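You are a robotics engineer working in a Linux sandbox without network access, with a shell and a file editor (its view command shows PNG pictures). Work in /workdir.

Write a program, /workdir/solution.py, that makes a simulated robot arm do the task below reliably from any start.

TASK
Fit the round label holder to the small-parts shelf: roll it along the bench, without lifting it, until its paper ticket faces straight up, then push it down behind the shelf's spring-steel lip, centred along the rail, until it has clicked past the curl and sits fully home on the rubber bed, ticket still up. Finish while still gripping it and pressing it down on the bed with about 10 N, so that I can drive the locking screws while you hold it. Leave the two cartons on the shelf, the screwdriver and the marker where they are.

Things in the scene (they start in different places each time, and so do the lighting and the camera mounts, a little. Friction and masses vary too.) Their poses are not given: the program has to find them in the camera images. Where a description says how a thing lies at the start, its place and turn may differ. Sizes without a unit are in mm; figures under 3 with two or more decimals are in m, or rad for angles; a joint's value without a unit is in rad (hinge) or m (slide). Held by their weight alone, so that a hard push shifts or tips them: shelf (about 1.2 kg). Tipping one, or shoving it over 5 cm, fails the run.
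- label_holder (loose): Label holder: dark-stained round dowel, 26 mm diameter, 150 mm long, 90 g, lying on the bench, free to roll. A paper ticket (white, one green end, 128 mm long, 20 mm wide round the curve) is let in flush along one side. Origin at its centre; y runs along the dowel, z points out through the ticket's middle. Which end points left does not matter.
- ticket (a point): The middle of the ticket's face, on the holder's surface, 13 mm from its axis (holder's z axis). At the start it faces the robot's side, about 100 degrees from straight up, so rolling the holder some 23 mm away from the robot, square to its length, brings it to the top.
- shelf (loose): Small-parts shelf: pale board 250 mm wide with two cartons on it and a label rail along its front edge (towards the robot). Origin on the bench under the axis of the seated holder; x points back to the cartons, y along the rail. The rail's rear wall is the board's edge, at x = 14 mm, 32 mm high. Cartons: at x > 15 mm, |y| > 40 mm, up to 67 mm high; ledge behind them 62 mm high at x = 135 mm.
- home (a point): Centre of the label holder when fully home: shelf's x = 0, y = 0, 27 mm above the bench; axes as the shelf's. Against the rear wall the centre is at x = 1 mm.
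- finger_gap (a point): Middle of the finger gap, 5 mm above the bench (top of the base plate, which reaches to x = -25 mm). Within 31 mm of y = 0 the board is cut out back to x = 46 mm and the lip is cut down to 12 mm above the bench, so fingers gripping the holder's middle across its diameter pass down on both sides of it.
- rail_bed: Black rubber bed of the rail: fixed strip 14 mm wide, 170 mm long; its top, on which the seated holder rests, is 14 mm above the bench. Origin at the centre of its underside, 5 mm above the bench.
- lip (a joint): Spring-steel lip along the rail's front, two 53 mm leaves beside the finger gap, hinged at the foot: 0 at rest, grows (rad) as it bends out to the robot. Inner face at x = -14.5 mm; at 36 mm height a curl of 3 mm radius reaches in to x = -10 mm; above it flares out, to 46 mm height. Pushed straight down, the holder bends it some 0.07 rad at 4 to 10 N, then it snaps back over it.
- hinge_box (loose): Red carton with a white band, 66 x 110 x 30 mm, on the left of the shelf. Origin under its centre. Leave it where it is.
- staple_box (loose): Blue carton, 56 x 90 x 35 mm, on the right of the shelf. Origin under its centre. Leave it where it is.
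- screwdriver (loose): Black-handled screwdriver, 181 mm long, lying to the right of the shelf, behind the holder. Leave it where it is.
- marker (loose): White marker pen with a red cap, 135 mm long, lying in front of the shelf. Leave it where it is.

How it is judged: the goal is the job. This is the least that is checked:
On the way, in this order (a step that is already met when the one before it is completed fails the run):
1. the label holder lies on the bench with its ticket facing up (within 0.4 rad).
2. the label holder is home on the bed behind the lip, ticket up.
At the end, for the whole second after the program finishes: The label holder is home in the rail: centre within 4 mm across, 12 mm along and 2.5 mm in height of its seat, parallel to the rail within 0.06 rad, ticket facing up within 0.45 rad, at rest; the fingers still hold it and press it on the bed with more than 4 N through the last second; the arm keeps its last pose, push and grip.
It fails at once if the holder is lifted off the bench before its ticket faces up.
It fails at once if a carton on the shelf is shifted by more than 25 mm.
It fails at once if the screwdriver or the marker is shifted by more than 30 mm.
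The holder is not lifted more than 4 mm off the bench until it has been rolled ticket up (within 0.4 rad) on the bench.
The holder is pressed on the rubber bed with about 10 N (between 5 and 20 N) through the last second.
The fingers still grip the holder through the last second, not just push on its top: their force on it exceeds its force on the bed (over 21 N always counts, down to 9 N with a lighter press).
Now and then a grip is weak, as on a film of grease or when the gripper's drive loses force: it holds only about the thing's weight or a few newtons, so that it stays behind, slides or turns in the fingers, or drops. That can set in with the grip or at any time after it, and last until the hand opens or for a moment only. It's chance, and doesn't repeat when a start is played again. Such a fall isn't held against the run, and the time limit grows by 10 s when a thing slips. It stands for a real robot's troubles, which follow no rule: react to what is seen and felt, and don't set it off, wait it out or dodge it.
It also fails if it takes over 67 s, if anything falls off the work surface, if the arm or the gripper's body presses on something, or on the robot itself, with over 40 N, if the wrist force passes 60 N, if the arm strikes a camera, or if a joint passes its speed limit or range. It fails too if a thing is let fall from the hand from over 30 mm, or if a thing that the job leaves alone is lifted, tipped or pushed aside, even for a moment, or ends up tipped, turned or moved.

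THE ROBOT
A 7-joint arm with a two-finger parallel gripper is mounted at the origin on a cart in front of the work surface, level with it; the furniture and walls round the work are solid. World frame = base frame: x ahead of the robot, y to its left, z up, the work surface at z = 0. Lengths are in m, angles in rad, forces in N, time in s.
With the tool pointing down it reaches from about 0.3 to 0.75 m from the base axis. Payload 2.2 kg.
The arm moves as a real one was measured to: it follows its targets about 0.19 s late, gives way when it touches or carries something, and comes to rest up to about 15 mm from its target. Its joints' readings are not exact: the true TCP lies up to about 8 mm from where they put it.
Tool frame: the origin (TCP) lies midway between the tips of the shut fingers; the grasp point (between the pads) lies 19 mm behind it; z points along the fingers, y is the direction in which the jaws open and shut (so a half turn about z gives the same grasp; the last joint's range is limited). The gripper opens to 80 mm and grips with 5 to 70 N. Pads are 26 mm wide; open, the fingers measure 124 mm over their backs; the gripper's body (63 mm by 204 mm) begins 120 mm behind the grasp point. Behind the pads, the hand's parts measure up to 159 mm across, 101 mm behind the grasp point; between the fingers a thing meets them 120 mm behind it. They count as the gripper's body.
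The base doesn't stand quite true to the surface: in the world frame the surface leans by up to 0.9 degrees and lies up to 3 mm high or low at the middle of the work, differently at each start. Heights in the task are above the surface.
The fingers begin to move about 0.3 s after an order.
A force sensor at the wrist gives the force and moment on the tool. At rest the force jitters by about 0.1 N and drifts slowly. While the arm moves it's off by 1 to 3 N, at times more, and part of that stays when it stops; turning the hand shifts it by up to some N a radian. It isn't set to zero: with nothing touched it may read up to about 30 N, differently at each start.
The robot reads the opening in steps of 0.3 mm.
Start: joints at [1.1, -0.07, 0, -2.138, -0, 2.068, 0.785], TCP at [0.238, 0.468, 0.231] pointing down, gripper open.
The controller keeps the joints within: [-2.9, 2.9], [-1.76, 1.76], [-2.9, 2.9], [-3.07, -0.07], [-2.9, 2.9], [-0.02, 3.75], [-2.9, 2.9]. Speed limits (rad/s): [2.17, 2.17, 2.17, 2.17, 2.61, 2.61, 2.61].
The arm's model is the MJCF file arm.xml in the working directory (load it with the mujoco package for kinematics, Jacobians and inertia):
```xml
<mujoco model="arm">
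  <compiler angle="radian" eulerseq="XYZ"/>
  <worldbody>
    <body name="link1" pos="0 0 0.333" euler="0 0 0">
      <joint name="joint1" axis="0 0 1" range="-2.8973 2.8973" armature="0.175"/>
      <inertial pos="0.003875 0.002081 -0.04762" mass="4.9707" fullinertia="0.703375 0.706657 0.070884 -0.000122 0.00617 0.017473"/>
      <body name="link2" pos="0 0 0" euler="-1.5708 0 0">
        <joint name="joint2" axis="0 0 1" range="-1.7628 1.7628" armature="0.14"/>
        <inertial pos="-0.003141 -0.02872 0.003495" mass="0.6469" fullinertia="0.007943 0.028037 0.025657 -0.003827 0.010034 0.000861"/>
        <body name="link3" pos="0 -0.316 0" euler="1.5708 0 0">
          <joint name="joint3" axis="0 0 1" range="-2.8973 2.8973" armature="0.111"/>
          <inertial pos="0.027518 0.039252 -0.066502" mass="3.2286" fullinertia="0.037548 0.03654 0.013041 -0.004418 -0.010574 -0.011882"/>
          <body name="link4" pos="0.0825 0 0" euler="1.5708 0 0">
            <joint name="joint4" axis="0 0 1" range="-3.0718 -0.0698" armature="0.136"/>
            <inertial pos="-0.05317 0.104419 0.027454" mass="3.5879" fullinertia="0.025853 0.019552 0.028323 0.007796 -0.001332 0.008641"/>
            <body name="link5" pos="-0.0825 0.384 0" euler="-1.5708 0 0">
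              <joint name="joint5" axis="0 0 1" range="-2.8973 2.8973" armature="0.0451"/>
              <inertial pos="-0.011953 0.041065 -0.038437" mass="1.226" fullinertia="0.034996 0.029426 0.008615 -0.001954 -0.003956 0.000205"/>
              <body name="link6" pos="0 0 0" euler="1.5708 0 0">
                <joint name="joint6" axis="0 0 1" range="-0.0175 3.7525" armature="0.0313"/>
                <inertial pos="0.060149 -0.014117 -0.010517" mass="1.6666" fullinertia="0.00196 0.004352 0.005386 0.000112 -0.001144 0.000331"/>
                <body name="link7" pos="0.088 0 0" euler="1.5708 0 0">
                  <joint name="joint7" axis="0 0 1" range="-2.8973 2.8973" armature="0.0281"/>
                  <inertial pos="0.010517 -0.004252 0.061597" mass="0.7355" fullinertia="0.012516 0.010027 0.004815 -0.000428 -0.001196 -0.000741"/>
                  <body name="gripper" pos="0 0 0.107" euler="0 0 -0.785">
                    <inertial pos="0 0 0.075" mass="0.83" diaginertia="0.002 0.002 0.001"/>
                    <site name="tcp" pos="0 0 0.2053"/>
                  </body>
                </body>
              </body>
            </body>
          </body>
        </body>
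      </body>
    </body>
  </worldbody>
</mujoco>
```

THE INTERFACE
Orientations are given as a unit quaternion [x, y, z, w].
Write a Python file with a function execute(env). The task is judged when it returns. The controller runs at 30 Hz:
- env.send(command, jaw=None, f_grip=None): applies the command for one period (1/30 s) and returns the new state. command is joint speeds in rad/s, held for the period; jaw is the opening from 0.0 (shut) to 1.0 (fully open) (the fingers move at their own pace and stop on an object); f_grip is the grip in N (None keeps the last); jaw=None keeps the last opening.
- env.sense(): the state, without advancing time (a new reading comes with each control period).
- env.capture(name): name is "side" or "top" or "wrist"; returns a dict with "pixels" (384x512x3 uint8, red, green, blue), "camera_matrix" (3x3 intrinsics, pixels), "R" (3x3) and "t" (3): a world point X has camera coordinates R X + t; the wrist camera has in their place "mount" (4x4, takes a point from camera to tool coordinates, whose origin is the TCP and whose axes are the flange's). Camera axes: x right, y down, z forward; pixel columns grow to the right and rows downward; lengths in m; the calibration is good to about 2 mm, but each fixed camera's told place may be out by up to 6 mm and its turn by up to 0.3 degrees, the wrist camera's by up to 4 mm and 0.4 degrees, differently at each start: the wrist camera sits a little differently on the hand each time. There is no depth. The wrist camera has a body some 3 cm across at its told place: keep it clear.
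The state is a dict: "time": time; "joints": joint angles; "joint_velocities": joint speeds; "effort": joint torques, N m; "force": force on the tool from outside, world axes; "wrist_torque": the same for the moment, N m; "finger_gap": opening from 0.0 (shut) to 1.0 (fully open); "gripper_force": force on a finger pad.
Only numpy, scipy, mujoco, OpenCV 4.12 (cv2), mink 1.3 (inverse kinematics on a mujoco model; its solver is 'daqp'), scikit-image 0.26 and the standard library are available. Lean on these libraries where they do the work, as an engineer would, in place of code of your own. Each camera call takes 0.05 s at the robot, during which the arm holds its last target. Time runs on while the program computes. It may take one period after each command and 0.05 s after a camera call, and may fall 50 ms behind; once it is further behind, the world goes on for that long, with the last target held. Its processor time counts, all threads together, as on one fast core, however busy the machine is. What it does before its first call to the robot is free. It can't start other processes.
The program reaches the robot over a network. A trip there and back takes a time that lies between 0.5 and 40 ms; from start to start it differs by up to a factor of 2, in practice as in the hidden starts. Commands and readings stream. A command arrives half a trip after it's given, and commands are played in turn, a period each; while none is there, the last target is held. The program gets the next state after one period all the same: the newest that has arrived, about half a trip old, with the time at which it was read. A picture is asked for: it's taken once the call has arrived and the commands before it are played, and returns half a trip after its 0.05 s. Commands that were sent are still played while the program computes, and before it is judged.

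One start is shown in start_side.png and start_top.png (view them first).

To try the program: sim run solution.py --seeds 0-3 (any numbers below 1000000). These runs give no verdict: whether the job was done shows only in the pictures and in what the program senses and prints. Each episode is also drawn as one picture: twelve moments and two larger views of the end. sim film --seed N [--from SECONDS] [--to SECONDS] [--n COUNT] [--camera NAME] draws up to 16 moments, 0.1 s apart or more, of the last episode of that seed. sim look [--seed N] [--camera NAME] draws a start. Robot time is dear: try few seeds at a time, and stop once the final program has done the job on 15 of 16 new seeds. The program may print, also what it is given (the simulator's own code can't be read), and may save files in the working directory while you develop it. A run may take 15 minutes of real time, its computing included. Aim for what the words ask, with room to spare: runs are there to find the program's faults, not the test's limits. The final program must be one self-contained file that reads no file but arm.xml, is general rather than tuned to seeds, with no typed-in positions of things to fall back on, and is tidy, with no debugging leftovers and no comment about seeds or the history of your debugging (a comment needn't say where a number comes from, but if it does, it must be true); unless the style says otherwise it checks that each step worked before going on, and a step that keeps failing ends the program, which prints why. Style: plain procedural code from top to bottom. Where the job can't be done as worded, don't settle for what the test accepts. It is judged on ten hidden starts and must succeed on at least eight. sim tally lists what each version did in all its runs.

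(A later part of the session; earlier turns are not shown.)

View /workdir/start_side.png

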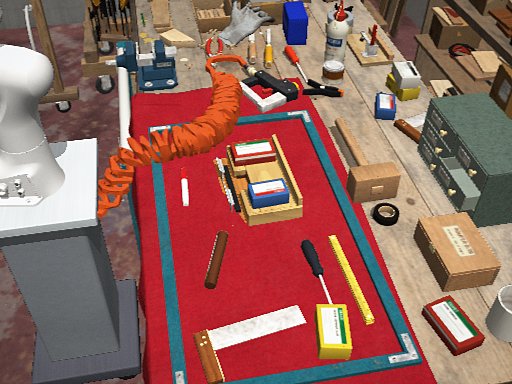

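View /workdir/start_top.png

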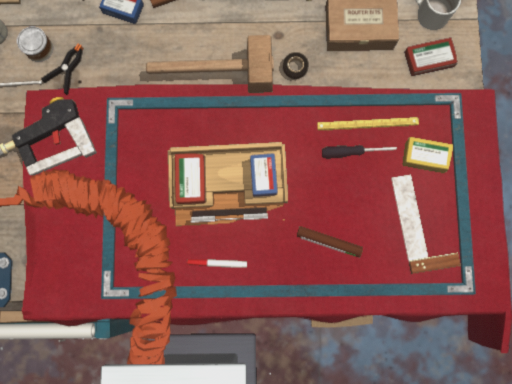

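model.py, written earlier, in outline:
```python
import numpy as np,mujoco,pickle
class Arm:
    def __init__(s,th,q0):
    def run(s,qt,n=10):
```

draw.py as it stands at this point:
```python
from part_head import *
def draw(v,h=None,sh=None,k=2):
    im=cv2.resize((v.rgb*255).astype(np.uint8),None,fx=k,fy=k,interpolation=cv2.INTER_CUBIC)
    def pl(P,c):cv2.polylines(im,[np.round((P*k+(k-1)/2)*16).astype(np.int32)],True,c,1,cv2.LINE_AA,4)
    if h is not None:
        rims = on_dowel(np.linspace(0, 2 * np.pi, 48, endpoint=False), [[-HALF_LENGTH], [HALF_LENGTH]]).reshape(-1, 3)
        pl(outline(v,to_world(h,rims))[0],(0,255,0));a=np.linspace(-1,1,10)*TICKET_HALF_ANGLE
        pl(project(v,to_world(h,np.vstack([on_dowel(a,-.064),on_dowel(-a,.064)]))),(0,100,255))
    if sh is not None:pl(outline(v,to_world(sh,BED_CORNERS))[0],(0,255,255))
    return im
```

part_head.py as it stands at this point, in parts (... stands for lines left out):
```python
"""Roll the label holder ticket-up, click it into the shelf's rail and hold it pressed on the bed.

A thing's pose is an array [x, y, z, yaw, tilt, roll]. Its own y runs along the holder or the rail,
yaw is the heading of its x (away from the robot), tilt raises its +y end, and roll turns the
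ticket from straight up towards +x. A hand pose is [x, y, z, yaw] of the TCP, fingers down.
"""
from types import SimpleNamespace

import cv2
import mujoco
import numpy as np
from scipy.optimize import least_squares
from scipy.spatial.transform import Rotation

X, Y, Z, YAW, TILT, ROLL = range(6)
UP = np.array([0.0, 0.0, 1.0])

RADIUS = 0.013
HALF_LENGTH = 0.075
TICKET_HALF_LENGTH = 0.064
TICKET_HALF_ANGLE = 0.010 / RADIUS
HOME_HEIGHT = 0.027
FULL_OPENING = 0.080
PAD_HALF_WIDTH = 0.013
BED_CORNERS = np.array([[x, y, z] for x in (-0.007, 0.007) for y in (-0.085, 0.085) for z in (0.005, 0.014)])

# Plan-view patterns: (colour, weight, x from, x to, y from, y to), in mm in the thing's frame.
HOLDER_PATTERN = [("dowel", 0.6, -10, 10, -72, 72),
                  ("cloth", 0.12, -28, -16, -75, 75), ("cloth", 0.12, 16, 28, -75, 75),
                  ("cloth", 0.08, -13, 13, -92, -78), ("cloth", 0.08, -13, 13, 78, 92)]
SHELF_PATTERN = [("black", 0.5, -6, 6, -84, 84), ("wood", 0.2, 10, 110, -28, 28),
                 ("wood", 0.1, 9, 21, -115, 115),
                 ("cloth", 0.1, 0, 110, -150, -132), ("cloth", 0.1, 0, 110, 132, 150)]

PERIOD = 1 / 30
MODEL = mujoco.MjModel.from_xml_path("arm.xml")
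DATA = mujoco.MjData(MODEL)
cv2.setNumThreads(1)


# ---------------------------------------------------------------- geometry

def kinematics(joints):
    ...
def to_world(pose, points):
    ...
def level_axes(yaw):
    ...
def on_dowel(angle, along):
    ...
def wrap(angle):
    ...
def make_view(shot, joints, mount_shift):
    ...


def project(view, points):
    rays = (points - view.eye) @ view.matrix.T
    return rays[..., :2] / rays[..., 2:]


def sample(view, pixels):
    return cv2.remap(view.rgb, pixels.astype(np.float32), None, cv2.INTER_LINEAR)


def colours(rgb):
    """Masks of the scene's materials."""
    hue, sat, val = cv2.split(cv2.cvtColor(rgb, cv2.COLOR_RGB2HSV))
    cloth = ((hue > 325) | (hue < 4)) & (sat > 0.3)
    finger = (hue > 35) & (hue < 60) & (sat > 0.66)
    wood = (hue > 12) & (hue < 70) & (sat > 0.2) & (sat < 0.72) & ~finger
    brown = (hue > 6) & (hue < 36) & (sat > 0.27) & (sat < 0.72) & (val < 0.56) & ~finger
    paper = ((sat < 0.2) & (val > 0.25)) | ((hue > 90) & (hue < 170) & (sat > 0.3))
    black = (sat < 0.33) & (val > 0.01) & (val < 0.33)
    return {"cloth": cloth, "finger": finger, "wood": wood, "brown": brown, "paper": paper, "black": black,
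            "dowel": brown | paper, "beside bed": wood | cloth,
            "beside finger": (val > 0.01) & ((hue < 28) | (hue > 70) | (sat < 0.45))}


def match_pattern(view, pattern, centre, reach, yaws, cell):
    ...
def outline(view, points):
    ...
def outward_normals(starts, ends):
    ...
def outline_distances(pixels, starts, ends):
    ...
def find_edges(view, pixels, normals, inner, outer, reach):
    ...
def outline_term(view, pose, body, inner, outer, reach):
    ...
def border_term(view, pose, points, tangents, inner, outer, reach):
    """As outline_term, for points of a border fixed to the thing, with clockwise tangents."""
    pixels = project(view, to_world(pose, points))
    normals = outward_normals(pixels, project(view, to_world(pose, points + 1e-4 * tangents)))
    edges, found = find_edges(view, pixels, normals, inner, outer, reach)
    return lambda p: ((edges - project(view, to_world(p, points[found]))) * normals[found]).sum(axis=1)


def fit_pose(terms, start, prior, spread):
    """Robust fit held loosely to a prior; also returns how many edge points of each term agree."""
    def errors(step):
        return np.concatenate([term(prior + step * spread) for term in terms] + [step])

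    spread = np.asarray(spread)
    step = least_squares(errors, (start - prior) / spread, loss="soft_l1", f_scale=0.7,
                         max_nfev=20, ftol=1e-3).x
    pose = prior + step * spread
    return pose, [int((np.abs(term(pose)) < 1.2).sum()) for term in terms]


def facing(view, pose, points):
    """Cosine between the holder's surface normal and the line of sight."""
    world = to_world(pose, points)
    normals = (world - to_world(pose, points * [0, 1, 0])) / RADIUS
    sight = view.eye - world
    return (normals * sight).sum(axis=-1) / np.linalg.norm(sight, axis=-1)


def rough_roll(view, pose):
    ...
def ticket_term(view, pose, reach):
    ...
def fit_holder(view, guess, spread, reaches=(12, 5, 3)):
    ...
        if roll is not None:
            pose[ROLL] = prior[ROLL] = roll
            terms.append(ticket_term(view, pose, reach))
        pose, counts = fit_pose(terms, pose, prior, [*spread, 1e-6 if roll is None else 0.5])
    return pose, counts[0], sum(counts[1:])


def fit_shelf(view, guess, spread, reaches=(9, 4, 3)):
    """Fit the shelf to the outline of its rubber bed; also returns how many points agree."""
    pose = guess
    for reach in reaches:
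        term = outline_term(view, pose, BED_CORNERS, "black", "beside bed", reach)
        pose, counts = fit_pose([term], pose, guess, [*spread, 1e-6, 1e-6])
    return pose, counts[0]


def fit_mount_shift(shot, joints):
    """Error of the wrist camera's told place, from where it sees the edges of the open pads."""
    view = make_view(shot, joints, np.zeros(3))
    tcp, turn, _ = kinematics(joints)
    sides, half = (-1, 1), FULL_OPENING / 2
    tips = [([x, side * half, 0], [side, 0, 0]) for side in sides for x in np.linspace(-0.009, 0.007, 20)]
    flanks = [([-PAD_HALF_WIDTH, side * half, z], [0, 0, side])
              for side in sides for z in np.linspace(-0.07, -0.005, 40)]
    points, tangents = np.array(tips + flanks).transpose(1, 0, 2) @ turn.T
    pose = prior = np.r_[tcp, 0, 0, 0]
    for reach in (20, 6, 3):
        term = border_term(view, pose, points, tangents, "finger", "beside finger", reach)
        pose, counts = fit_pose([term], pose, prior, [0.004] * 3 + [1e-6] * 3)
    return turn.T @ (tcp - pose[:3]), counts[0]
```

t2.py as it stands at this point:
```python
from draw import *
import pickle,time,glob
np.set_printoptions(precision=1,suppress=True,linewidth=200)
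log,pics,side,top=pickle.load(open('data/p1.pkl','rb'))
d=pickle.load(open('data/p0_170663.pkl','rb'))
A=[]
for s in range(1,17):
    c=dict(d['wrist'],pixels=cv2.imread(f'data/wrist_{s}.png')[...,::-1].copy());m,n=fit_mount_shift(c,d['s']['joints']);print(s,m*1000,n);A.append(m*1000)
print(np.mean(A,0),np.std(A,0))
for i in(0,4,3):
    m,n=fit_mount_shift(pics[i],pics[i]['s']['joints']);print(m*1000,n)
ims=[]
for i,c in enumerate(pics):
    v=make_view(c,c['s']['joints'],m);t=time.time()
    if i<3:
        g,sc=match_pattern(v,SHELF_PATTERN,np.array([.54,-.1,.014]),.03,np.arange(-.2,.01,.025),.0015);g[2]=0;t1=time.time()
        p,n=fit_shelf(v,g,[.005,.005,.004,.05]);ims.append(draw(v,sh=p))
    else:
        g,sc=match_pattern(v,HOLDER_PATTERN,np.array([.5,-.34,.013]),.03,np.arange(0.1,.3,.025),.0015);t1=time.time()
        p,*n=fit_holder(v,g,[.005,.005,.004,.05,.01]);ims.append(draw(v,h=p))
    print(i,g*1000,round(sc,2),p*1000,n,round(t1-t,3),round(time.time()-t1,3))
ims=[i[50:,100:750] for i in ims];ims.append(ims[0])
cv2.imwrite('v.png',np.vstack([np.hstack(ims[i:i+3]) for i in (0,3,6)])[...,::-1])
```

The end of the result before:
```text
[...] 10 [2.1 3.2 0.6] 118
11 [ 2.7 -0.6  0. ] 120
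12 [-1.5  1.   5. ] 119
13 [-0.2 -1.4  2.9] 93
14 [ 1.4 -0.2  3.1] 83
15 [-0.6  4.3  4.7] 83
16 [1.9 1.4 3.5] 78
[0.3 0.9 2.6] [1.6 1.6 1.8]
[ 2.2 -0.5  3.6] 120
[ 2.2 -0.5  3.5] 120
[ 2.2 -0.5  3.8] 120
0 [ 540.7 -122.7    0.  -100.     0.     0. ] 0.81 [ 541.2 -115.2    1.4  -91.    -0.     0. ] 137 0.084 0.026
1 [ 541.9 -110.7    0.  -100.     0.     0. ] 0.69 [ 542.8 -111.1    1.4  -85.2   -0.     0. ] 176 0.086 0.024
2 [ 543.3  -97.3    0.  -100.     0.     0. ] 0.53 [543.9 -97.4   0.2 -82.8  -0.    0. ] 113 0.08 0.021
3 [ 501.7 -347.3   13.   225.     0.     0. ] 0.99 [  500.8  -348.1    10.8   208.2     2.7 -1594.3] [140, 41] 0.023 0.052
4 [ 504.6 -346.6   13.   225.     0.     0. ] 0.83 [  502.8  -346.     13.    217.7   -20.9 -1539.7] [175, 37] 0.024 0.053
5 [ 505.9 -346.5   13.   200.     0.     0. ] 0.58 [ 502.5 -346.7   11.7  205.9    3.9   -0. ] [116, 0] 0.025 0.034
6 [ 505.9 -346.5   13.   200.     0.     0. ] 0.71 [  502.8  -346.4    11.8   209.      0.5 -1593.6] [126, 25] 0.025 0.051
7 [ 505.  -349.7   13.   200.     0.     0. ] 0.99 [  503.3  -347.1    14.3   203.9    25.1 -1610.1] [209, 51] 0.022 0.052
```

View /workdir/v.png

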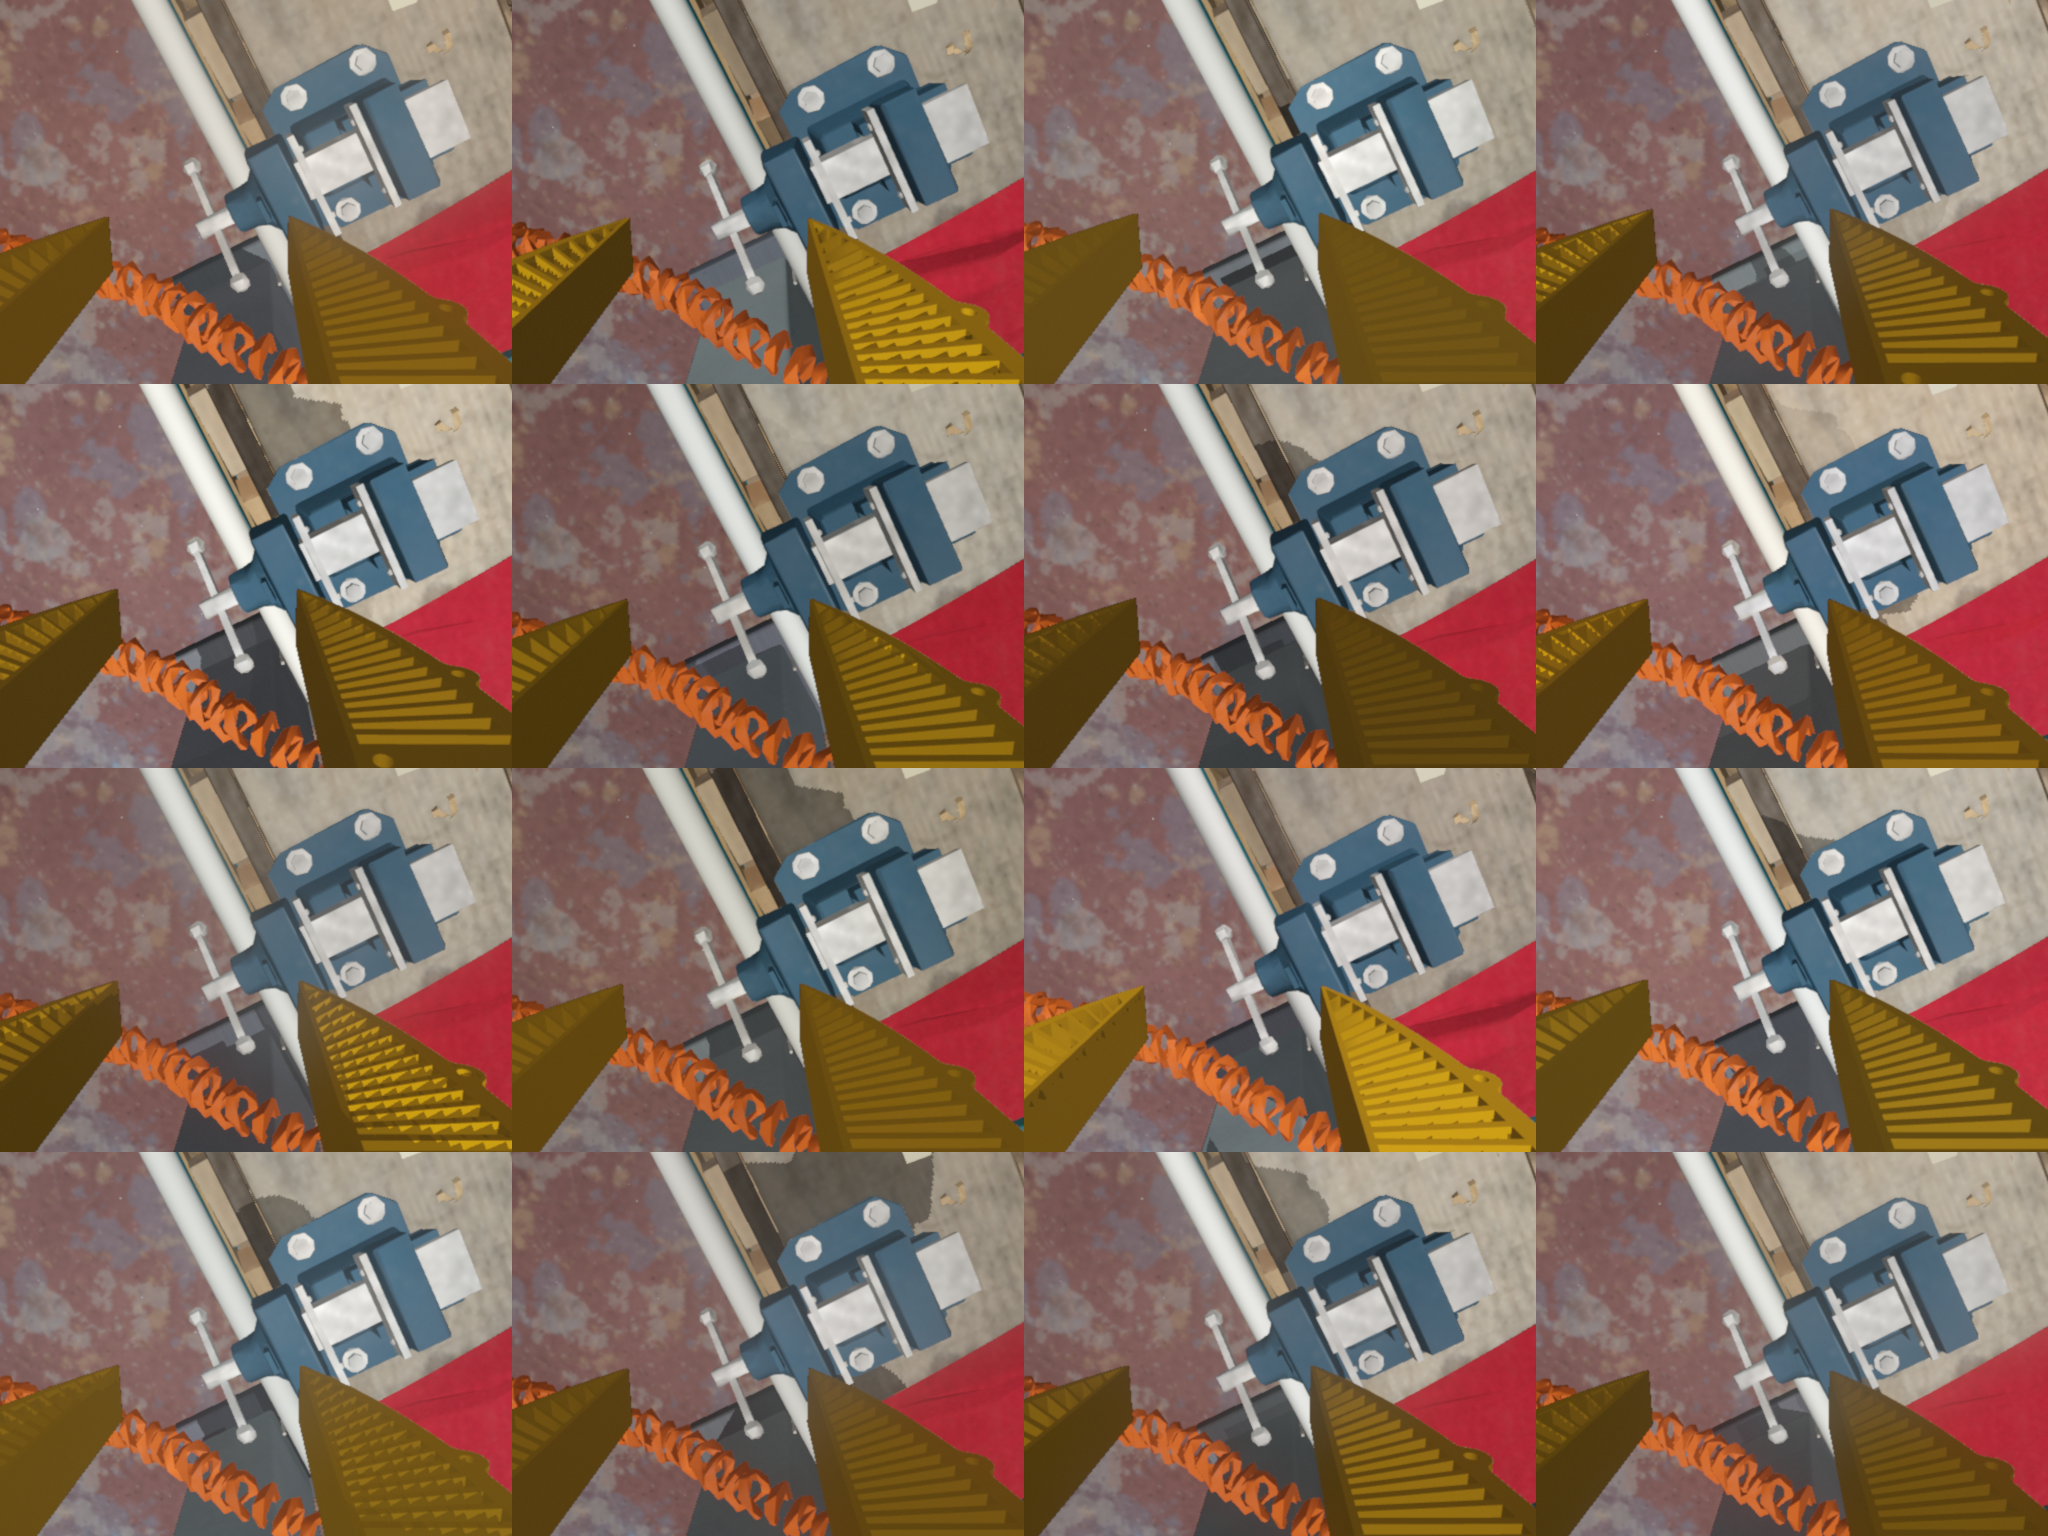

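```bash
cd /workdir; python - <<'E'
s=open('part_head.py').read()
s=s.replace('''"dowel": brown | paper, "beside bed": wood | cloth,
            "beside finger": (val > 0.01) & ((hue < 28) | (hue > 70) | (sat < 0.45))}''','''"dowel": brown | paper, "beside bed": wood | cloth, "yellow": yellow, "not yellow": ~yellow & (val > 0.01)}''')
s=s.replace('''    finger = (hue > 35) & (hue < 60) & (sat > 0.66)
''','''    yellow = (hue > 31) & (hue < 60) & (sat > 0.45)
    finger = yellow & (hue > 35) & (sat > 0.66)
''')
s=s.replace('"finger", "beside finger"','"yellow", "not yellow"').replace('"finger": finger, ','')
s=s.replace("(-1, 1), FULL_OPENING / 2","(-1, 1), OPEN_FACES_APART / 2").replace("PAD_HALF_WIDTH = 0.013\n","OPEN_FACES_APART = 0.0812  # the open fingers' inner faces as the camera sees them\nPAD_HALF_WIDTH = 0.013\n")
a=s.index('def fit_pose');b=s.index('def facing')
s=s[:a]+'''def fit_pose(terms, start, prior, spread):
    """Robust fit held loosely to a prior; also returns how many edge points of each term agree.

    spread is the prior's uncertainty: across, along, up, yaw, tilt, roll.
    """
    def errors(change):
        return np.concatenate([term(prior + change @ scale) for term in terms] + [change])

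    scale = np.diag(spread) @ block_diag(level_axes(prior[YAW]), np.eye(3))
    fit = least_squares(errors, np.linalg.solve(scale.T, start - prior), loss="soft_l1", f_scale=0.7,
                        max_nfev=20, ftol=1e-3)
    pose = prior + fit.x @ scale
    return pose, [int((np.abs(term(pose)) < 1.2).sum()) for term in terms]


'''+s[b:]
s=s.replace("from scipy.optimize","from scipy.linalg import block_diag\nfrom scipy.optimize")
s=s.replace('''PERIOD = 1 / 30
''','''MOUTH_HEIGHT = 0.044  # the holder's centre when it rests on the curl and the rear wall
CARRY_HEIGHT = 0.088  # the holder's centre when it clears the cartons
GRIP_DEPTH = 0.0095  # how far the fingertips reach past the holder's centre
GRIP_TURN = -np.pi / 2  # hand yaw less holder yaw: jaws across it, camera on the right
GRIP_OPENING = 0.042
ROLL_OPENING = 0.050
GRIP_FORCE = 50.0
ROLL_FORCE = 4.0
CLICK_FORCES = (13.0, 18.0, 24.0)
HOLD_FORCE = 10.0
BUMP_FORCE = 15.0
ROLL_AIM = 0.15  # a ticket further than this from straight up is rolled again
ROLL_LIMIT = 0.3  # and further than this it is not accepted in the grip or in the rail
ATTEMPTS = 4

PERIOD = 1 / 30
LEAD, GAIN, TRIM_RATE = 0.14, 1.0, 5.0  # servo: s of feed-forward, proportional gain, integral gain in 1/s
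''')
open('part_head.py','w').write(s)
E
cat > part_tail.py <<'E'


# ---------------------------------------------------------------- arm

class Setback(Exception):
    """A step went wrong in a way that a fresh grip may put right."""


class Failure(Exception):
    """The job cannot go on."""


def connect(env):
    state = env.sense()
    robot = SimpleNamespace(env=env, state=state, target=state["joints"].copy(), wanted=state["joints"].copy(),
                            trim=np.zeros(7), zero=state["force"].copy(), mount_shift=np.zeros(3),
                            opening=FULL_OPENING, holding=False)
    robot.pose = hand(robot)
    robot.parked = hand(robot)
    return robot


def hand(robot):
    """The hand pose that the joints report."""
    tcp, turn, _ = kinematics(robot.state["joints"])
    return np.r_[tcp, np.arctan2(turn[1, 0], turn[0, 0])]


def force(robot):
    return robot.state["force"] - robot.zero


def finger_gap(robot):
    return robot.state["finger_gap"] * FULL_OPENING


def pose_error(pose, joints):
    """Twist from where the joints put the hand to pose, and the Jacobian there."""
    tcp, turn, jacobian = kinematics(joints)
    down = level_axes(pose[YAW]).T * [1, -1, -1]
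    return np.r_[pose[:3] - tcp, Rotation.from_matrix(down @ turn.T).as_rotvec()], jacobian


def step(robot, pose, yielding=False):
    """One control period towards pose. Feedback cancels friction and sag, but not in height if yielding."""
    twist, jacobian = pose_error(pose, robot.wanted)
    elbow_up = -0.1 * robot.wanted[2] * np.eye(7)[2]
    advance = np.linalg.pinv(jacobian) @ (twist - jacobian @ elbow_up) + elbow_up
    twist, jacobian = pose_error(robot.pose, robot.state["joints"])
    twist -= jacobian @ advance  # the reading is a period older than the last pose
    if yielding:
        twist[Z] = 0
    error = np.linalg.pinv(jacobian) @ twist
    robot.trim = np.clip(robot.trim + TRIM_RATE * PERIOD * error, -0.15, 0.15)
    robot.wanted, robot.pose = robot.wanted + advance, np.array(pose)
    speeds = (robot.wanted + LEAD / PERIOD * advance + GAIN * error + robot.trim - robot.target) / PERIOD
    speeds /= max(1, np.abs(speeds).max() / 1.9)
    robot.target = robot.target + speeds * PERIOD
    robot.state = robot.env.send(speeds, robot.opening / FULL_OPENING, GRIP_FORCE)
    if robot.holding and finger_gap(robot) < 1.5 * RADIUS:
        robot.holding = False
        raise Setback("the holder slipped out of the fingers")


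def smooth_shares(duration):
    share = np.linspace(0, 1, int(duration / PERIOD) + 2)[1:]
    return share ** 3 * (10 - 15 * share + 6 * share ** 2)


def move(robot, goal, tolerance=0.001, bump=BUMP_FORCE):
    """Move straight through free space and wait to arrive; a sudden force is a setback."""
    start = robot.pose
    distance, turn = np.linalg.norm(goal[:3] - start[:3]), abs(goal[YAW] - start[YAW])
    duration = max(0.3, 3.2 * np.sqrt(distance), distance / 0.25, 1.1 * turn, 1.2 * np.sqrt(turn))
    forces = deque([robot.state["force"]], maxlen=20)
    for share in [*smooth_shares(duration), *np.ones(45)]:
        step(robot, start + share * (goal - start))
        forces.append(robot.state["force"])
        if np.linalg.norm(forces[-1] - forces[0]) > bump:
            raise Setback("the hand met something on its way")
        twist, jacobian = pose_error(goal, robot.state["joints"])
        drift = np.linalg.norm(jacobian[:3] @ robot.state["joint_velocities"])
        if share == 1 and max(np.linalg.norm(twist[:3]), 0.07 * np.linalg.norm(twist[3:]), 0.2 * drift) < tolerance:
            break


def move_to_height(robot, height, tolerance=0.004):
    move(robot, np.r_[robot.pose[:2], height, robot.pose[YAW]], tolerance)


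def zero_force(robot):
    readings = []
    for _ in range(5):
        step(robot, robot.pose)
        readings.append(robot.state["force"])
    robot.zero = np.mean(readings, axis=0)


def press_step(robot, newtons, place=None):
    """One period of pressing down with this force, at place (x, y) or where the hand is."""
    pose = robot.pose.copy()
    if place is not None:
        pose[:2] = place
    pose[Z] -= PERIOD * np.clip(0.0035 * (newtons - force(robot)[Z]), -0.02, 0.02)
    step(robot, pose, yielding=True)


def press_until_steady(robot, newtons, floor, steady_time=0.25):
    """Go down until this force is borne without sinking; the fingertips must stay above floor."""
    heights = deque(maxlen=int(steady_time / PERIOD))
    for _ in range(int(6 / PERIOD)):
        press_step(robot, newtons)
        heights.append(hand(robot)[Z])
        if heights[-1] < floor:
            raise Setback("the fingers sank too far while pressing")
        if abs(force(robot)[Z] - newtons) > 1.2:
            heights.clear()
        elif len(heights) == heights.maxlen and np.ptp(heights) < 0.0003:
            return
    raise Setback("the pressing force did not settle")


def ease_off(robot):
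    """Take the push off gently, so that position feedback can take over."""
    start = robot.pose
    goal = np.r_[start[:2], hand(robot)[Z] + 0.002, start[YAW]]
    for share in smooth_shares(0.45):
        step(robot, start + share * (goal - start), yielding=True)


def open_hand(robot, opening):
    robot.opening, robot.holding = opening, False
    for _ in range(int(1.5 / PERIOD)):
        if abs(finger_gap(robot) - opening) < 0.002:
            return
        step(robot, robot.pose)


def look(robot, camera="wrist"):
    shot = robot.env.capture(camera)
    robot.state = robot.env.sense()
    return make_view(shot, robot.state["joints"], robot.mount_shift)


def hand_at(thing, across, height, turn):
    """Hand pose at an offset from a thing's origin, turned from its yaw."""
    return np.r_[thing[:3] + np.array([across, 0, height]) @ level_axes(thing[YAW]), thing[YAW] + turn]


# ---------------------------------------------------------------- finding things

def calibrate_wrist_camera(robot):
    for _ in range(ATTEMPTS):
        robot.mount_shift, count = fit_mount_shift(robot.env.capture("wrist"), robot.state["joints"])
        if count > 70 and np.linalg.norm(robot.mount_shift) < 0.009:
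            return
    raise Failure("the wrist camera does not show the fingers where they should be")


def find_shelf(robot, overview):
    """Pick the shelf out of the overview, then measure it with the wrist camera."""
    shelf, score = match_pattern(overview, SHELF_PATTERN, view_centre(overview, 0.014), 0.35,
                                 np.arange(-0.7, 0.71, 0.07), 0.004)
    if score < 0.5:
        raise Failure("the shelf is not to be seen from above")
    shelf[Z] = 0
    for height in (0.09, 0.11, 0.14):
        move(robot, hand_at(shelf, 0.01, height, GRIP_TURN))
        view = look(robot)
        guess, _ = match_pattern(view, BED_PATTERN, shelf[:3] + 0.014 * UP, 0.03,
                                 shelf[YAW] + np.linspace(-0.1, 0.1, 9), 0.0015)
        guess[Z] = 0
        fitted, count = fit_shelf(view, guess, [0.005, 0.008, 0.005, 0.05])
        if count > 80 and abs(fitted[Z]) < 0.016:
            return fitted
    raise Failure("the rail's rubber bed cannot be made out")


def spot_holder(view, centre, reach):
    """Rough pose of the holder on the bench, or None. Of its two yaws, takes the one the wrist can reach."""
    holder, score = match_pattern(view, HOLDER_PATTERN, centre, reach, np.arange(0, np.pi, 0.12), 0.004)
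    least_yaw = np.arctan2(holder[Y], holder[X]) - 0.4
    holder[YAW] = least_yaw + (holder[YAW] - least_yaw) % np.pi
    return holder if score > 0.7 else None


def measure_holder(view, guess, search=0.0):
    """Pose of the holder on the bench, searching this far round guess. An unseen ticket is underneath."""
    if search:
        guess, _ = match_pattern(view, HOLDER_PATTERN, guess[:3], search,
                                 guess[YAW] + np.linspace(-0.16, 0.16, 9), 0.002)
    holder, outline_count, ticket_count = fit_holder(view, guess, [0.005, 0.005, 0.004, 0.05, 0.005])
    if outline_count + ticket_count < 50:
        raise Setback("the holder is not where it was expected")
    if ticket_count < 8:
        holder[ROLL] = rough_roll(view, holder) or -np.pi
    return holder


def measure_in_hand(robot):
    """Pose of the gripped holder."""
    view, tcp = look(robot), hand(robot)
    guess = np.r_[tcp[:3] + GRIP_DEPTH * UP, tcp[YAW] - GRIP_TURN, 0, 0]
    holder, _, ticket_count = fit_holder(view, guess, [0.0002, 0.005, 0.004, 0.01, 0.03])
    if ticket_count < 35:
        raise Setback("the ticket is not to be seen between the fingers")
    return holder


def measure_in_rail(view, shelf):
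    """Pose of the holder if it lies in the rail or in its mouth with the ticket in sight, else None."""
    ticket, _ = match_pattern(view, TICKET_PATTERN, shelf[:3] + (MOUTH_HEIGHT + 0.005) * UP, 0.04, [shelf[YAW]], 0.002)
    along = (ticket[:3] - shelf[:3]) @ level_axes(shelf[YAW])[Y]
    fits = [fit_holder(view, np.r_[to_world(shelf, [0.001, along, height]), shelf[YAW], 0, 0],
                       [0.0004, 0.005, 0.004, 0.01, 0.02]) for height in (MOUTH_HEIGHT, HOME_HEIGHT)]
    holder, _, ticket_count = max(fits, key=lambda fit: fit[2])
    return holder if ticket_count > 40 else None


def find_holder_again(robot, shelf):
    """Look for the holder under the hand, then round it, then from above. Also tells if it is in the rail."""
    robot.opening = FULL_OPENING
    if np.linalg.norm(robot.pose[:2] - shelf[:2]) < 0.06:
        move_to_height(robot, max(robot.pose[Z], shelf[Z] + 0.06))
        move(robot, hand_at(shelf, 0, 0.07, GRIP_TURN))
        holder = measure_in_rail(look(robot), shelf)
        if holder is not None:
            return holder, True
    move_to_height(robot, shelf[Z] + 0.16, tolerance=0.002)
    holder = spot_holder(look(robot), np.r_[robot.pose[:2], shelf[Z] + RADIUS], 0.2)
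    if holder is None:
        move(robot, robot.parked, tolerance=0.02)
        overview = look(robot, "top")
        holder = spot_holder(overview, view_centre(overview, RADIUS), 0.4)
        if holder is None:
            raise Failure("the holder is nowhere to be seen on the bench or in the rail")
        move(robot, hand_at(holder, -0.05, 0.15, 0), tolerance=0.02)
    return holder, False


# ---------------------------------------------------------------- the job

def roll_stroke(robot, holder):
    """Press both fingertips on the holder's top and roll it under their edges towards ticket-up.

    The hand travels twice as far as the holder, so a stroke rolls it by a pad's width at most.
    """
    across = level_axes(holder[YAW])[X]
    travel = np.clip(-RADIUS * holder[ROLL], -2 * STROKE_REACH, 2 * STROKE_REACH)
    robot.opening = ROLL_OPENING
    move(robot, hand_at(holder, -travel / 2, RADIUS + 0.012, 0))
    holder = measure_holder(look(robot), holder)
    move(robot, hand_at(holder, -travel / 2, RADIUS + 0.004, 0))
    zero_force(robot)
    press_until_steady(robot, ROLL_FORCE, floor=holder[Z] + RADIUS - 0.007, steady_time=0.15)
    for _ in range(3):
        start = robot.pose[:2]
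        for share in smooth_shares(0.4 + abs(travel) / 0.012):
            press_step(robot, ROLL_FORCE, start + 2 * travel * share * across[:2])
        press_until_steady(robot, ROLL_FORCE, floor=holder[Z] + RADIUS - 0.007)
        holder[:3] += travel * across
        holder = measure_holder(look(robot), holder)
        lead = (hand(robot)[:3] - holder[:3]) @ across
        travel = np.clip(lead - RADIUS * holder[ROLL], -PAD_HALF_WIDTH, PAD_HALF_WIDTH) - lead
        if abs(travel) < 0.0008:
            break
    ease_off(robot)
    move_to_height(robot, holder[Z] + RADIUS + 0.012)
    return holder


def hover_over(robot, holder):
    """Bring the open jaws over the holder on the bench and measure it from there."""
    robot.opening = GRIP_OPENING
    move(robot, hand_at(holder, 0, RADIUS + 0.025, GRIP_TURN))
    return measure_holder(look(robot), holder, search=0.03)


def roll_ticket_up(robot, holder):
    """Roll the holder until it lies ticket-up, and end with the jaws over it."""
    for _ in range(ATTEMPTS):
        move(robot, hand_at(holder, -0.075, 0.07, 0))
        holder = measure_holder(look(robot), holder, search=0.04)
        for _ in range(ATTEMPTS):
            if abs(holder[ROLL]) < ROLL_AIM / 2:
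                break
            holder = roll_stroke(robot, holder)
            if abs(holder[ROLL]) < ROLL_AIM:
                break
        holder = hover_over(robot, holder)
        print(f"on the bench: ticket {holder[ROLL]:+.2f} rad from straight up")
        if abs(holder[ROLL]) < ROLL_AIM:
            return holder
    raise Failure("the holder does not stay ticket-up on the bench")


def grip(robot, holder):
    """Grip the holder's middle across its diameter; returns its pose in the fingers."""
    open_hand(robot, GRIP_OPENING)
    move(robot, hand_at(holder, 0, RADIUS + 0.008, GRIP_TURN), tolerance=0.003)
    move(robot, hand_at(holder, 0, -GRIP_DEPTH, GRIP_TURN), tolerance=0.0005, bump=7.0)
    robot.opening = 0.0
    gaps = deque(maxlen=6)
    for _ in range(int(1.5 / PERIOD)):
        step(robot, robot.pose)
        gaps.append(finger_gap(robot))
        if np.abs(np.array(gaps) - 2 * RADIUS).max() < 0.003:
            robot.holding = True
            return check_grip(robot)
    raise Setback("the fingers did not close on the holder")


def check_grip(robot):
    """The holder must sit level, centred, deep enough and ticket-up in the fingers; returns its pose."""
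    holder = measure_in_hand(robot)
    _, along, depth = level_axes(holder[YAW]) @ (holder[:3] - hand(robot)[:3])
    if abs(holder[ROLL]) > ROLL_LIMIT or abs(holder[TILT]) > 0.08 or abs(along) > 0.01 or depth < 0.004:
        raise Setback(f"the holder sits badly in the fingers (roll {holder[ROLL]:+.2f} rad, "
                      f"tilt {holder[TILT]:+.2f} rad, {along * 1000:+.0f} mm along, {depth * 1000:.0f} mm deep)")
    return holder


def carry_to_rail(robot, shelf):
    """Lift the holder, take it round the front of the shelf and line it up just over the lip."""
    move_to_height(robot, shelf[Z] + CARRY_HEIGHT - GRIP_DEPTH, tolerance=0.002)
    check_grip(robot)
    move(robot, hand_at(shelf, -0.042, CARRY_HEIGHT - GRIP_DEPTH, GRIP_TURN))
    hand_from_holder = -check_grip(robot)[:4] + hand(robot)
    move(robot, hand_at(shelf, 0, MOUTH_HEIGHT + 0.022, 0) + hand_from_holder, tolerance=0.002)
    move(robot, hand_at(shelf, 0, MOUTH_HEIGHT + 0.008, 0) + hand_from_holder, tolerance=0.0006)


def press_home(robot, shelf):
    """Click the gripped holder past the curl, see that it is home and leave it pressed on the bed."""
    home = np.r_[to_world(shelf, [0, 0, HOME_HEIGHT]), shelf[YAW:]]
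    tips_at_home = home[Z] - GRIP_DEPTH
    for newtons in CLICK_FORCES:
        press_until_steady(robot, newtons, floor=tips_at_home - 0.005)
        if hand(robot)[Z] < tips_at_home + 0.007:
            break
    else:
        raise Setback("the holder does not pass the curl")
    press_until_steady(robot, HOLD_FORCE, floor=tips_at_home - 0.005)
    holder = check_grip(robot)
    miss = level_axes(shelf[YAW]) @ (holder[:3] - home[:3])
    report = (f"{miss[X] * 1000:+.1f} mm across, {miss[Y] * 1000:+.1f} mm along, {miss[Z] * 1000:+.1f} mm up, "
              f"skew {holder[YAW] - home[YAW]:+.3f} rad, ticket {holder[ROLL]:+.2f} rad")
    if np.any(np.abs(miss) > [0.004, 0.008, 0.005]):
        raise Setback(f"the holder is not home: {report}")
    press_until_steady(robot, HOLD_FORCE, floor=hand(robot)[Z] - 0.0015, steady_time=0.4)
    if robot.state["gripper_force"] < GRIP_FORCE / 2:
        raise Setback("the grip has lost its force")
    print(f"home: {report}; pressing with {force(robot)[Z]:.1f} N, gripping with {robot.state['gripper_force']:.0f} N")


def let_go(robot, shelf):
    """Open the hand, first lowering the holder onto what is under it if it is still held."""
    if robot.holding:
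        with suppress(Setback):
            press_until_steady(robot, 3.0, floor=shelf[Z] + 0.004)
    robot.holding = False
    ease_off(robot)
    open_hand(robot, GRIP_OPENING)


def fit_label_holder(robot):
    calibrate_wrist_camera(robot)
    overview = look(robot, "top")
    holder = spot_holder(overview, view_centre(overview, RADIUS), 0.4)
    if holder is None:
        raise Failure("the holder is not to be seen from above")
    shelf = find_shelf(robot, overview)
    in_rail = False
    for _ in range(ATTEMPTS):
        try:
            if not in_rail:
                holder = roll_ticket_up(robot, holder)
            zero_force(robot)
            grip(robot, holder)
            if not in_rail:
                carry_to_rail(robot, shelf)
                zero_force(robot)
            press_home(robot, shelf)
            return
        except Setback as setback:
            print(f"at {robot.state['time']:.1f} s: {setback}")
            let_go(robot, shelf)
            holder, in_rail = find_holder_again(robot, shelf)
    raise Failure(f"the holder is not home after {ATTEMPTS} attempts")


def execute(env):
    try:
        fit_label_holder(connect(env))
    except (Failure, Setback) as reason:
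        print(f"stopped: {reason}")
E
python - <<'E'
s=open('part_head.py').read()+open('part_tail.py').read()
s=s.replace("from types import","from collections import deque\nfrom contextlib import suppress\nfrom types import")
s=s.replace('''def sample(view''','''def view_centre(view, height):
    """The point at this height that is seen in the middle of the picture."""
    rows, columns = view.rgb.shape[:2]
    ray = np.linalg.solve(view.matrix, [columns / 2, rows / 2, 1])
    return view.eye + ray * (height - view.eye[Z]) / ray[Z]


def sample(view''')
s=s.replace('''132, 150)]
''','''132, 150)]
BED_PATTERN = [("black", 1.0, -7, 7, -85, 85), ("black", -0.1, -7, 7, -95, -87), ("black", -0.1, -7, 7, 87, 95),
               ("black", -0.3, 9, 13, -85, 85)]
TICKET_PATTERN = [("paper", 0.6, -8, 8, -63, 63), ("brown", 0.2, -8, 8, -74, -66), ("brown", 0.2, -8, 8, 66, 74)]
''')
s=s.replace("GRIP_FORCE = 50","STROKE_REACH = 0.0115  # how far from the pads' middle a rolling stroke may begin\nGRIP_FORCE = 50")
s=s.replace('''    shelf[Z] = 0
    for height''','''    shelf[Z] = 0
    move(robot, hand_at(shelf, 0.01, 0.15, GRIP_TURN), tolerance=0.02)
    for height''')
s=s.replace("reaches=(9, 4, 3)","reaches=(14, 5, 3)")
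open('solution.py','w').write(s)
E
rm part_head.py part_tail.py; sed -i 's/part_head/solution/' draw.py t1.py
cat > t3.py <<'E'
# servo check on the offline model
import solution as S, numpy as np
from model import Arm
np.set_printoptions(precision=1,suppress=True,linewidth=200)
class Env:
    def __init__(s,th,delay,filt):
        q=np.array([1.1,-.07,0,-2.138,0,2.068,.785]);s.a=Arm(th,q);s.qt=q.copy();s.qf=q.copy();s.t=0;s.f=filt;s.h=[s.st()]*(delay+1);s.pk=0
    def st(s):return dict(time=s.t,joints=s.a.d.qpos.copy(),joint_velocities=s.a.d.qvel.copy(),force=s.a.F.copy(),finger_gap=1.)
    def sense(s):return s.h[0]
    def send(s,v,*a):
        s.qt=s.qt+v/30;s.qf+=s.f*(s.qt-s.qf);s.a.run(s.qf);s.t+=1/30;s.h=s.h[1:]+[s.st()];s.pk=max(s.pk,abs(s.a.d.qvel).max());return s.h[0]
th=np.load('data/th0.npy');th2=th.copy();th2[[0,2,3]]*=2.2;th2[5:]*=2.2
for t,dl,f in((th,1,1),(th,2,1),(th2,2,.3),(th2,3,1)):
    e=Env(t,dl,f);r=S.connect(e);print('--')
    for g in([.54,-.1,.15,-1.6],[.54,-.1,.09,-1.6],[.43,-.34,.08,.2],[.49,-.34,.038,.2],[.491,-.34,.030,.2]):
        t0=e.t;S.move(r,np.array(g));print(round(e.t-t0,2),(S.hand(r)-g)*1000,round(e.pk,2))
    e.a.ext=lambda p,v:np.array([0,0,max(0,20000*(.026-p[2])-100*v[2]) if p[2]<.026 else 0])
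    t0=e.t;S.press_until_steady(r,4,0);print(e.t-t0);st=r.pose[:2];F=[]
    for u in S.smooth_shares(2.3):S.press_step(r,4,st+[.046*u,0]);F.append((S.force(r)[2],1000*(S.hand(r)-r.pose)[0]))
    print(np.array(F)[::4].T)
E
python t3.py; python t2.py | head -20
cat > dev.py <<'E'
import sys,pickle,os,numpy as np,traceback
sys.path.insert(0,'/workdir')
import solution as S
np.set_printoptions(precision=1,suppress=True,linewidth=200)
FAULT=None
def execute(env):
    log=[];fits=[];R={}
    class W:
        def send(s,v,jaw=None,f=None):
            if FAULT: jaw,f=FAULT(R['r'],jaw,f)
            st=env.send(v,jaw,f);log.append((R['r'].pose.copy(),R['r'].zero.copy(),st,sys._getframe(2).f_code.co_name));return st
        def sense(s):return env.sense()
        def capture(s,n):return env.capture(n)
    def wrap(name):
        f=getattr(S,name)
        def g(v,guess,*a,**k):
            o=f(v,guess,*a,**k);r=R['r'];who=sys._getframe(1).f_code.co_name
            fits.append((name,who,r.state['time'],(v.rgb*255+.5).astype(np.uint8),v.eye,v.matrix,guess.copy(),a,o[0].copy(),S.hand(r)))
            print(f"  {r.state['time']:.1f} {who}",o[0]*1000,o[1:],'rel',S.level_axes(o[0][3])@(o[0][:3]-S.hand(r)[:3])*1000);return o
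        setattr(S,name,g);return f
    old={n:wrap(n) for n in('fit_holder','fit_shelf')}
    r=R['r']=S.connect(W());tag=abs(int(env.capture('top')['t'][0]*1e6))
    try:S.fit_label_holder(r)
    except Exception:print(traceback.format_exc())
    for n,f in old.items():setattr(S,n,f)
    print('tag',tag,'mount',r.mount_shift*1000)
    F=[env.send(np.zeros(7))['force']-r.zero for i in range(30)];print('after',F[0],F[-1])
    pickle.dump((log,fits),open(f'/workdir/data/run_{tag}.pkl','wb'))
E
cat > show.py <<'E'
import sys,pickle
from draw import *
np.set_printoptions(precision=1,suppress=True,linewidth=200)
log,fits=pickle.load(open(f'data/run_{sys.argv[1]}.pkl','rb'))
ims=[]
for name,who,t,rgb,eye,M,g,a,p,h in fits:
    v=SimpleNamespace(rgb=rgb.astype(np.float32)/255,eye=eye,matrix=M)
    im=draw(v,**{'h' if name=='fit_holder' else 'sh':p})[40:,80:800];im=cv2.resize(im,None,fx=.68,fy=.68,interpolation=cv2.INTER_AREA);cv2.putText(im,f'{t:.1f} {who}',(5,20),0,.6,(255,255,255),2);ims.append(im)
ims=ims[-16:]
while len(ims)%4:ims.append(ims[0]*0)
cv2.imwrite('v.png',np.vstack([np.hstack(ims[i:i+4]) for i in range(0,len(ims),4)])[...,::-1])
if len(sys.argv)>2:
    a,b,k=map(float,sys.argv[2:5])
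    for p,z,s,w in log[::int(k)]:
        if a<s['time']<b:
            e,_=pose_error(p,s['joints']);print(f"{s['time']:.2f} {w[:10]}",(p[:3]-e[:3])*1000,'err',e*1000,'F',s['force']-z,round(s['finger_gap']*80,1),round(s['gripper_force']))
E
```

```text
--
3.6 [ 0.1  0.5  0.3 -9. ] 0.82
2.17 [-0.7  0.1  0.4  0.5] 0.82
3.5 [-0.5  0.8  0.9 -0.6] 1.86
2.07 [-0.2  0.1 -0.5 -0.9] 1.86
1.33 [ 0.8 -0.3 -0.4  0.4] 1.86
1.8333333333333268
[[ 3.2  3.3  3.4  3.5  3.7  3.5  3.5  3.6  3.7  3.8  3.8  3.9  3.9  4.   4.1  4.1  4.1  4.1]
 [ 0.4  0.2 -0.3 -1.  -1.6 -2.1 -2.2 -2.  -1.7 -1.4 -1.1 -0.8 -0.4 -0.1  0.3  0.6  0.8  0.7]]
--
3.67 [-0.1  0.1  0.4 -6.1] 0.83
2.1 [ 0.1 -0.  -0.6  0.1] 0.83
3.33 [ 0.7  0.6 -0.3  0.3] 1.87
2.37 [ 1.7 -1.6 -1.9  1.1] 1.87
0.93 [ 0.2 -0.4 -0.5 -0.4] 1.87
1.86666666666666
[[ 3.1  3.3  3.2  3.3  3.1  3.3  3.8  4.4  4.   3.9  4.1  4.2  4.3  4.3  4.3  4.3  4.3  4.4]
 [ 0.4  0.3 -0.3 -1.4 -2.7 -3.3 -2.9 -2.1 -2.1 -1.8 -0.8  0.1  0.4  0.5  0.6  0.8  1.   1. ]]
--
4.5 [ 0.7 -2.1 -1.2 -2.9] 0.83
2.3 [-5.   1.   3.7  0.7] 0.83
3.5 [0.3 2.4 1.6 1.5] 1.81
2.37 [-2.6  2.3 -2.1 -1.3] 1.81
1.83 [-2.   1.3  1.5  2.4] 1.81
1.2666666666666622
[[ 3.4  3.6  3.9  3.2  3.   2.6  3.8  5.5  5.   4.2  4.5  4.7  4.6  4.3  4.2  4.2  4.3  4.3]
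 [ 0.2  0.1 -0.3 -1.1 -2.3 -3.2 -2.3 -0.1  0.3 -1.6 -1.6 -0.3  0.3 -0.  -0.2  0.1  0.6  0.7]]
--
4.5 [ 2.4  1.9 -4.   5.8] 0.91
2.3 [ 0.5 -0.2 -1.3  1.2] 0.91
3.5 [-2.8 -2.6  0.9 -7.3] 1.78
2.37 [  9.   -7.5 -20.6  -2.9] 1.78
1.83 [-11.2   7.6   9.1  -0.1] 1.78
1.399999999999995
[[ 2.4  4.3  4.2  3.9  1.3  2.3  3.9  5.6  4.2  4.   4.7  4.8  4.6  4.1  4.3  4.2  4.5  4.7]
 [-1.1 -0.1 -0.6 -1.7 -2.8 -3.4 -1.7  0.7 -0.4 -2.2 -0.8  0.  -0.2 -0.2 -0.4 -0.4  0.3  0.9]]
1 [2.7 3.7 0.2] 118
2 [ 3.7  0.4 -1.9] 118
3 [0.8 0.9 1.5] 117
4 [ 0.2  0.9 -3.5] 119
5 [-2.3  0.  -2.4] 118
6 [ 1.2 -0.3  2.5] 118
7 [1.3 2.  0.3] 119
8 [ 1.7  2.4 -0.2] 120
9 [ 0.9 -0.7  0.2] 105
10 [ 3.3  3.6 -2.2] 118
11 [ 4.  -0.3 -2.7] 119
12 [-0.3  1.4  2.3] 119
13 [ 0.9 -1.1  0.4] 118
14 [2.7 0.1 0.1] 118
15 [0.6 4.7 2. ] 117
16 [3.1 1.7 0.9] 100
[ 1.5  1.2 -0.1] [1.6 1.6 1.8]
[ 3.4 -0.2  0.9] 120
[ 3.4 -0.2  0.8] 119
[ 3.4 -0.2  1. ] 120
```

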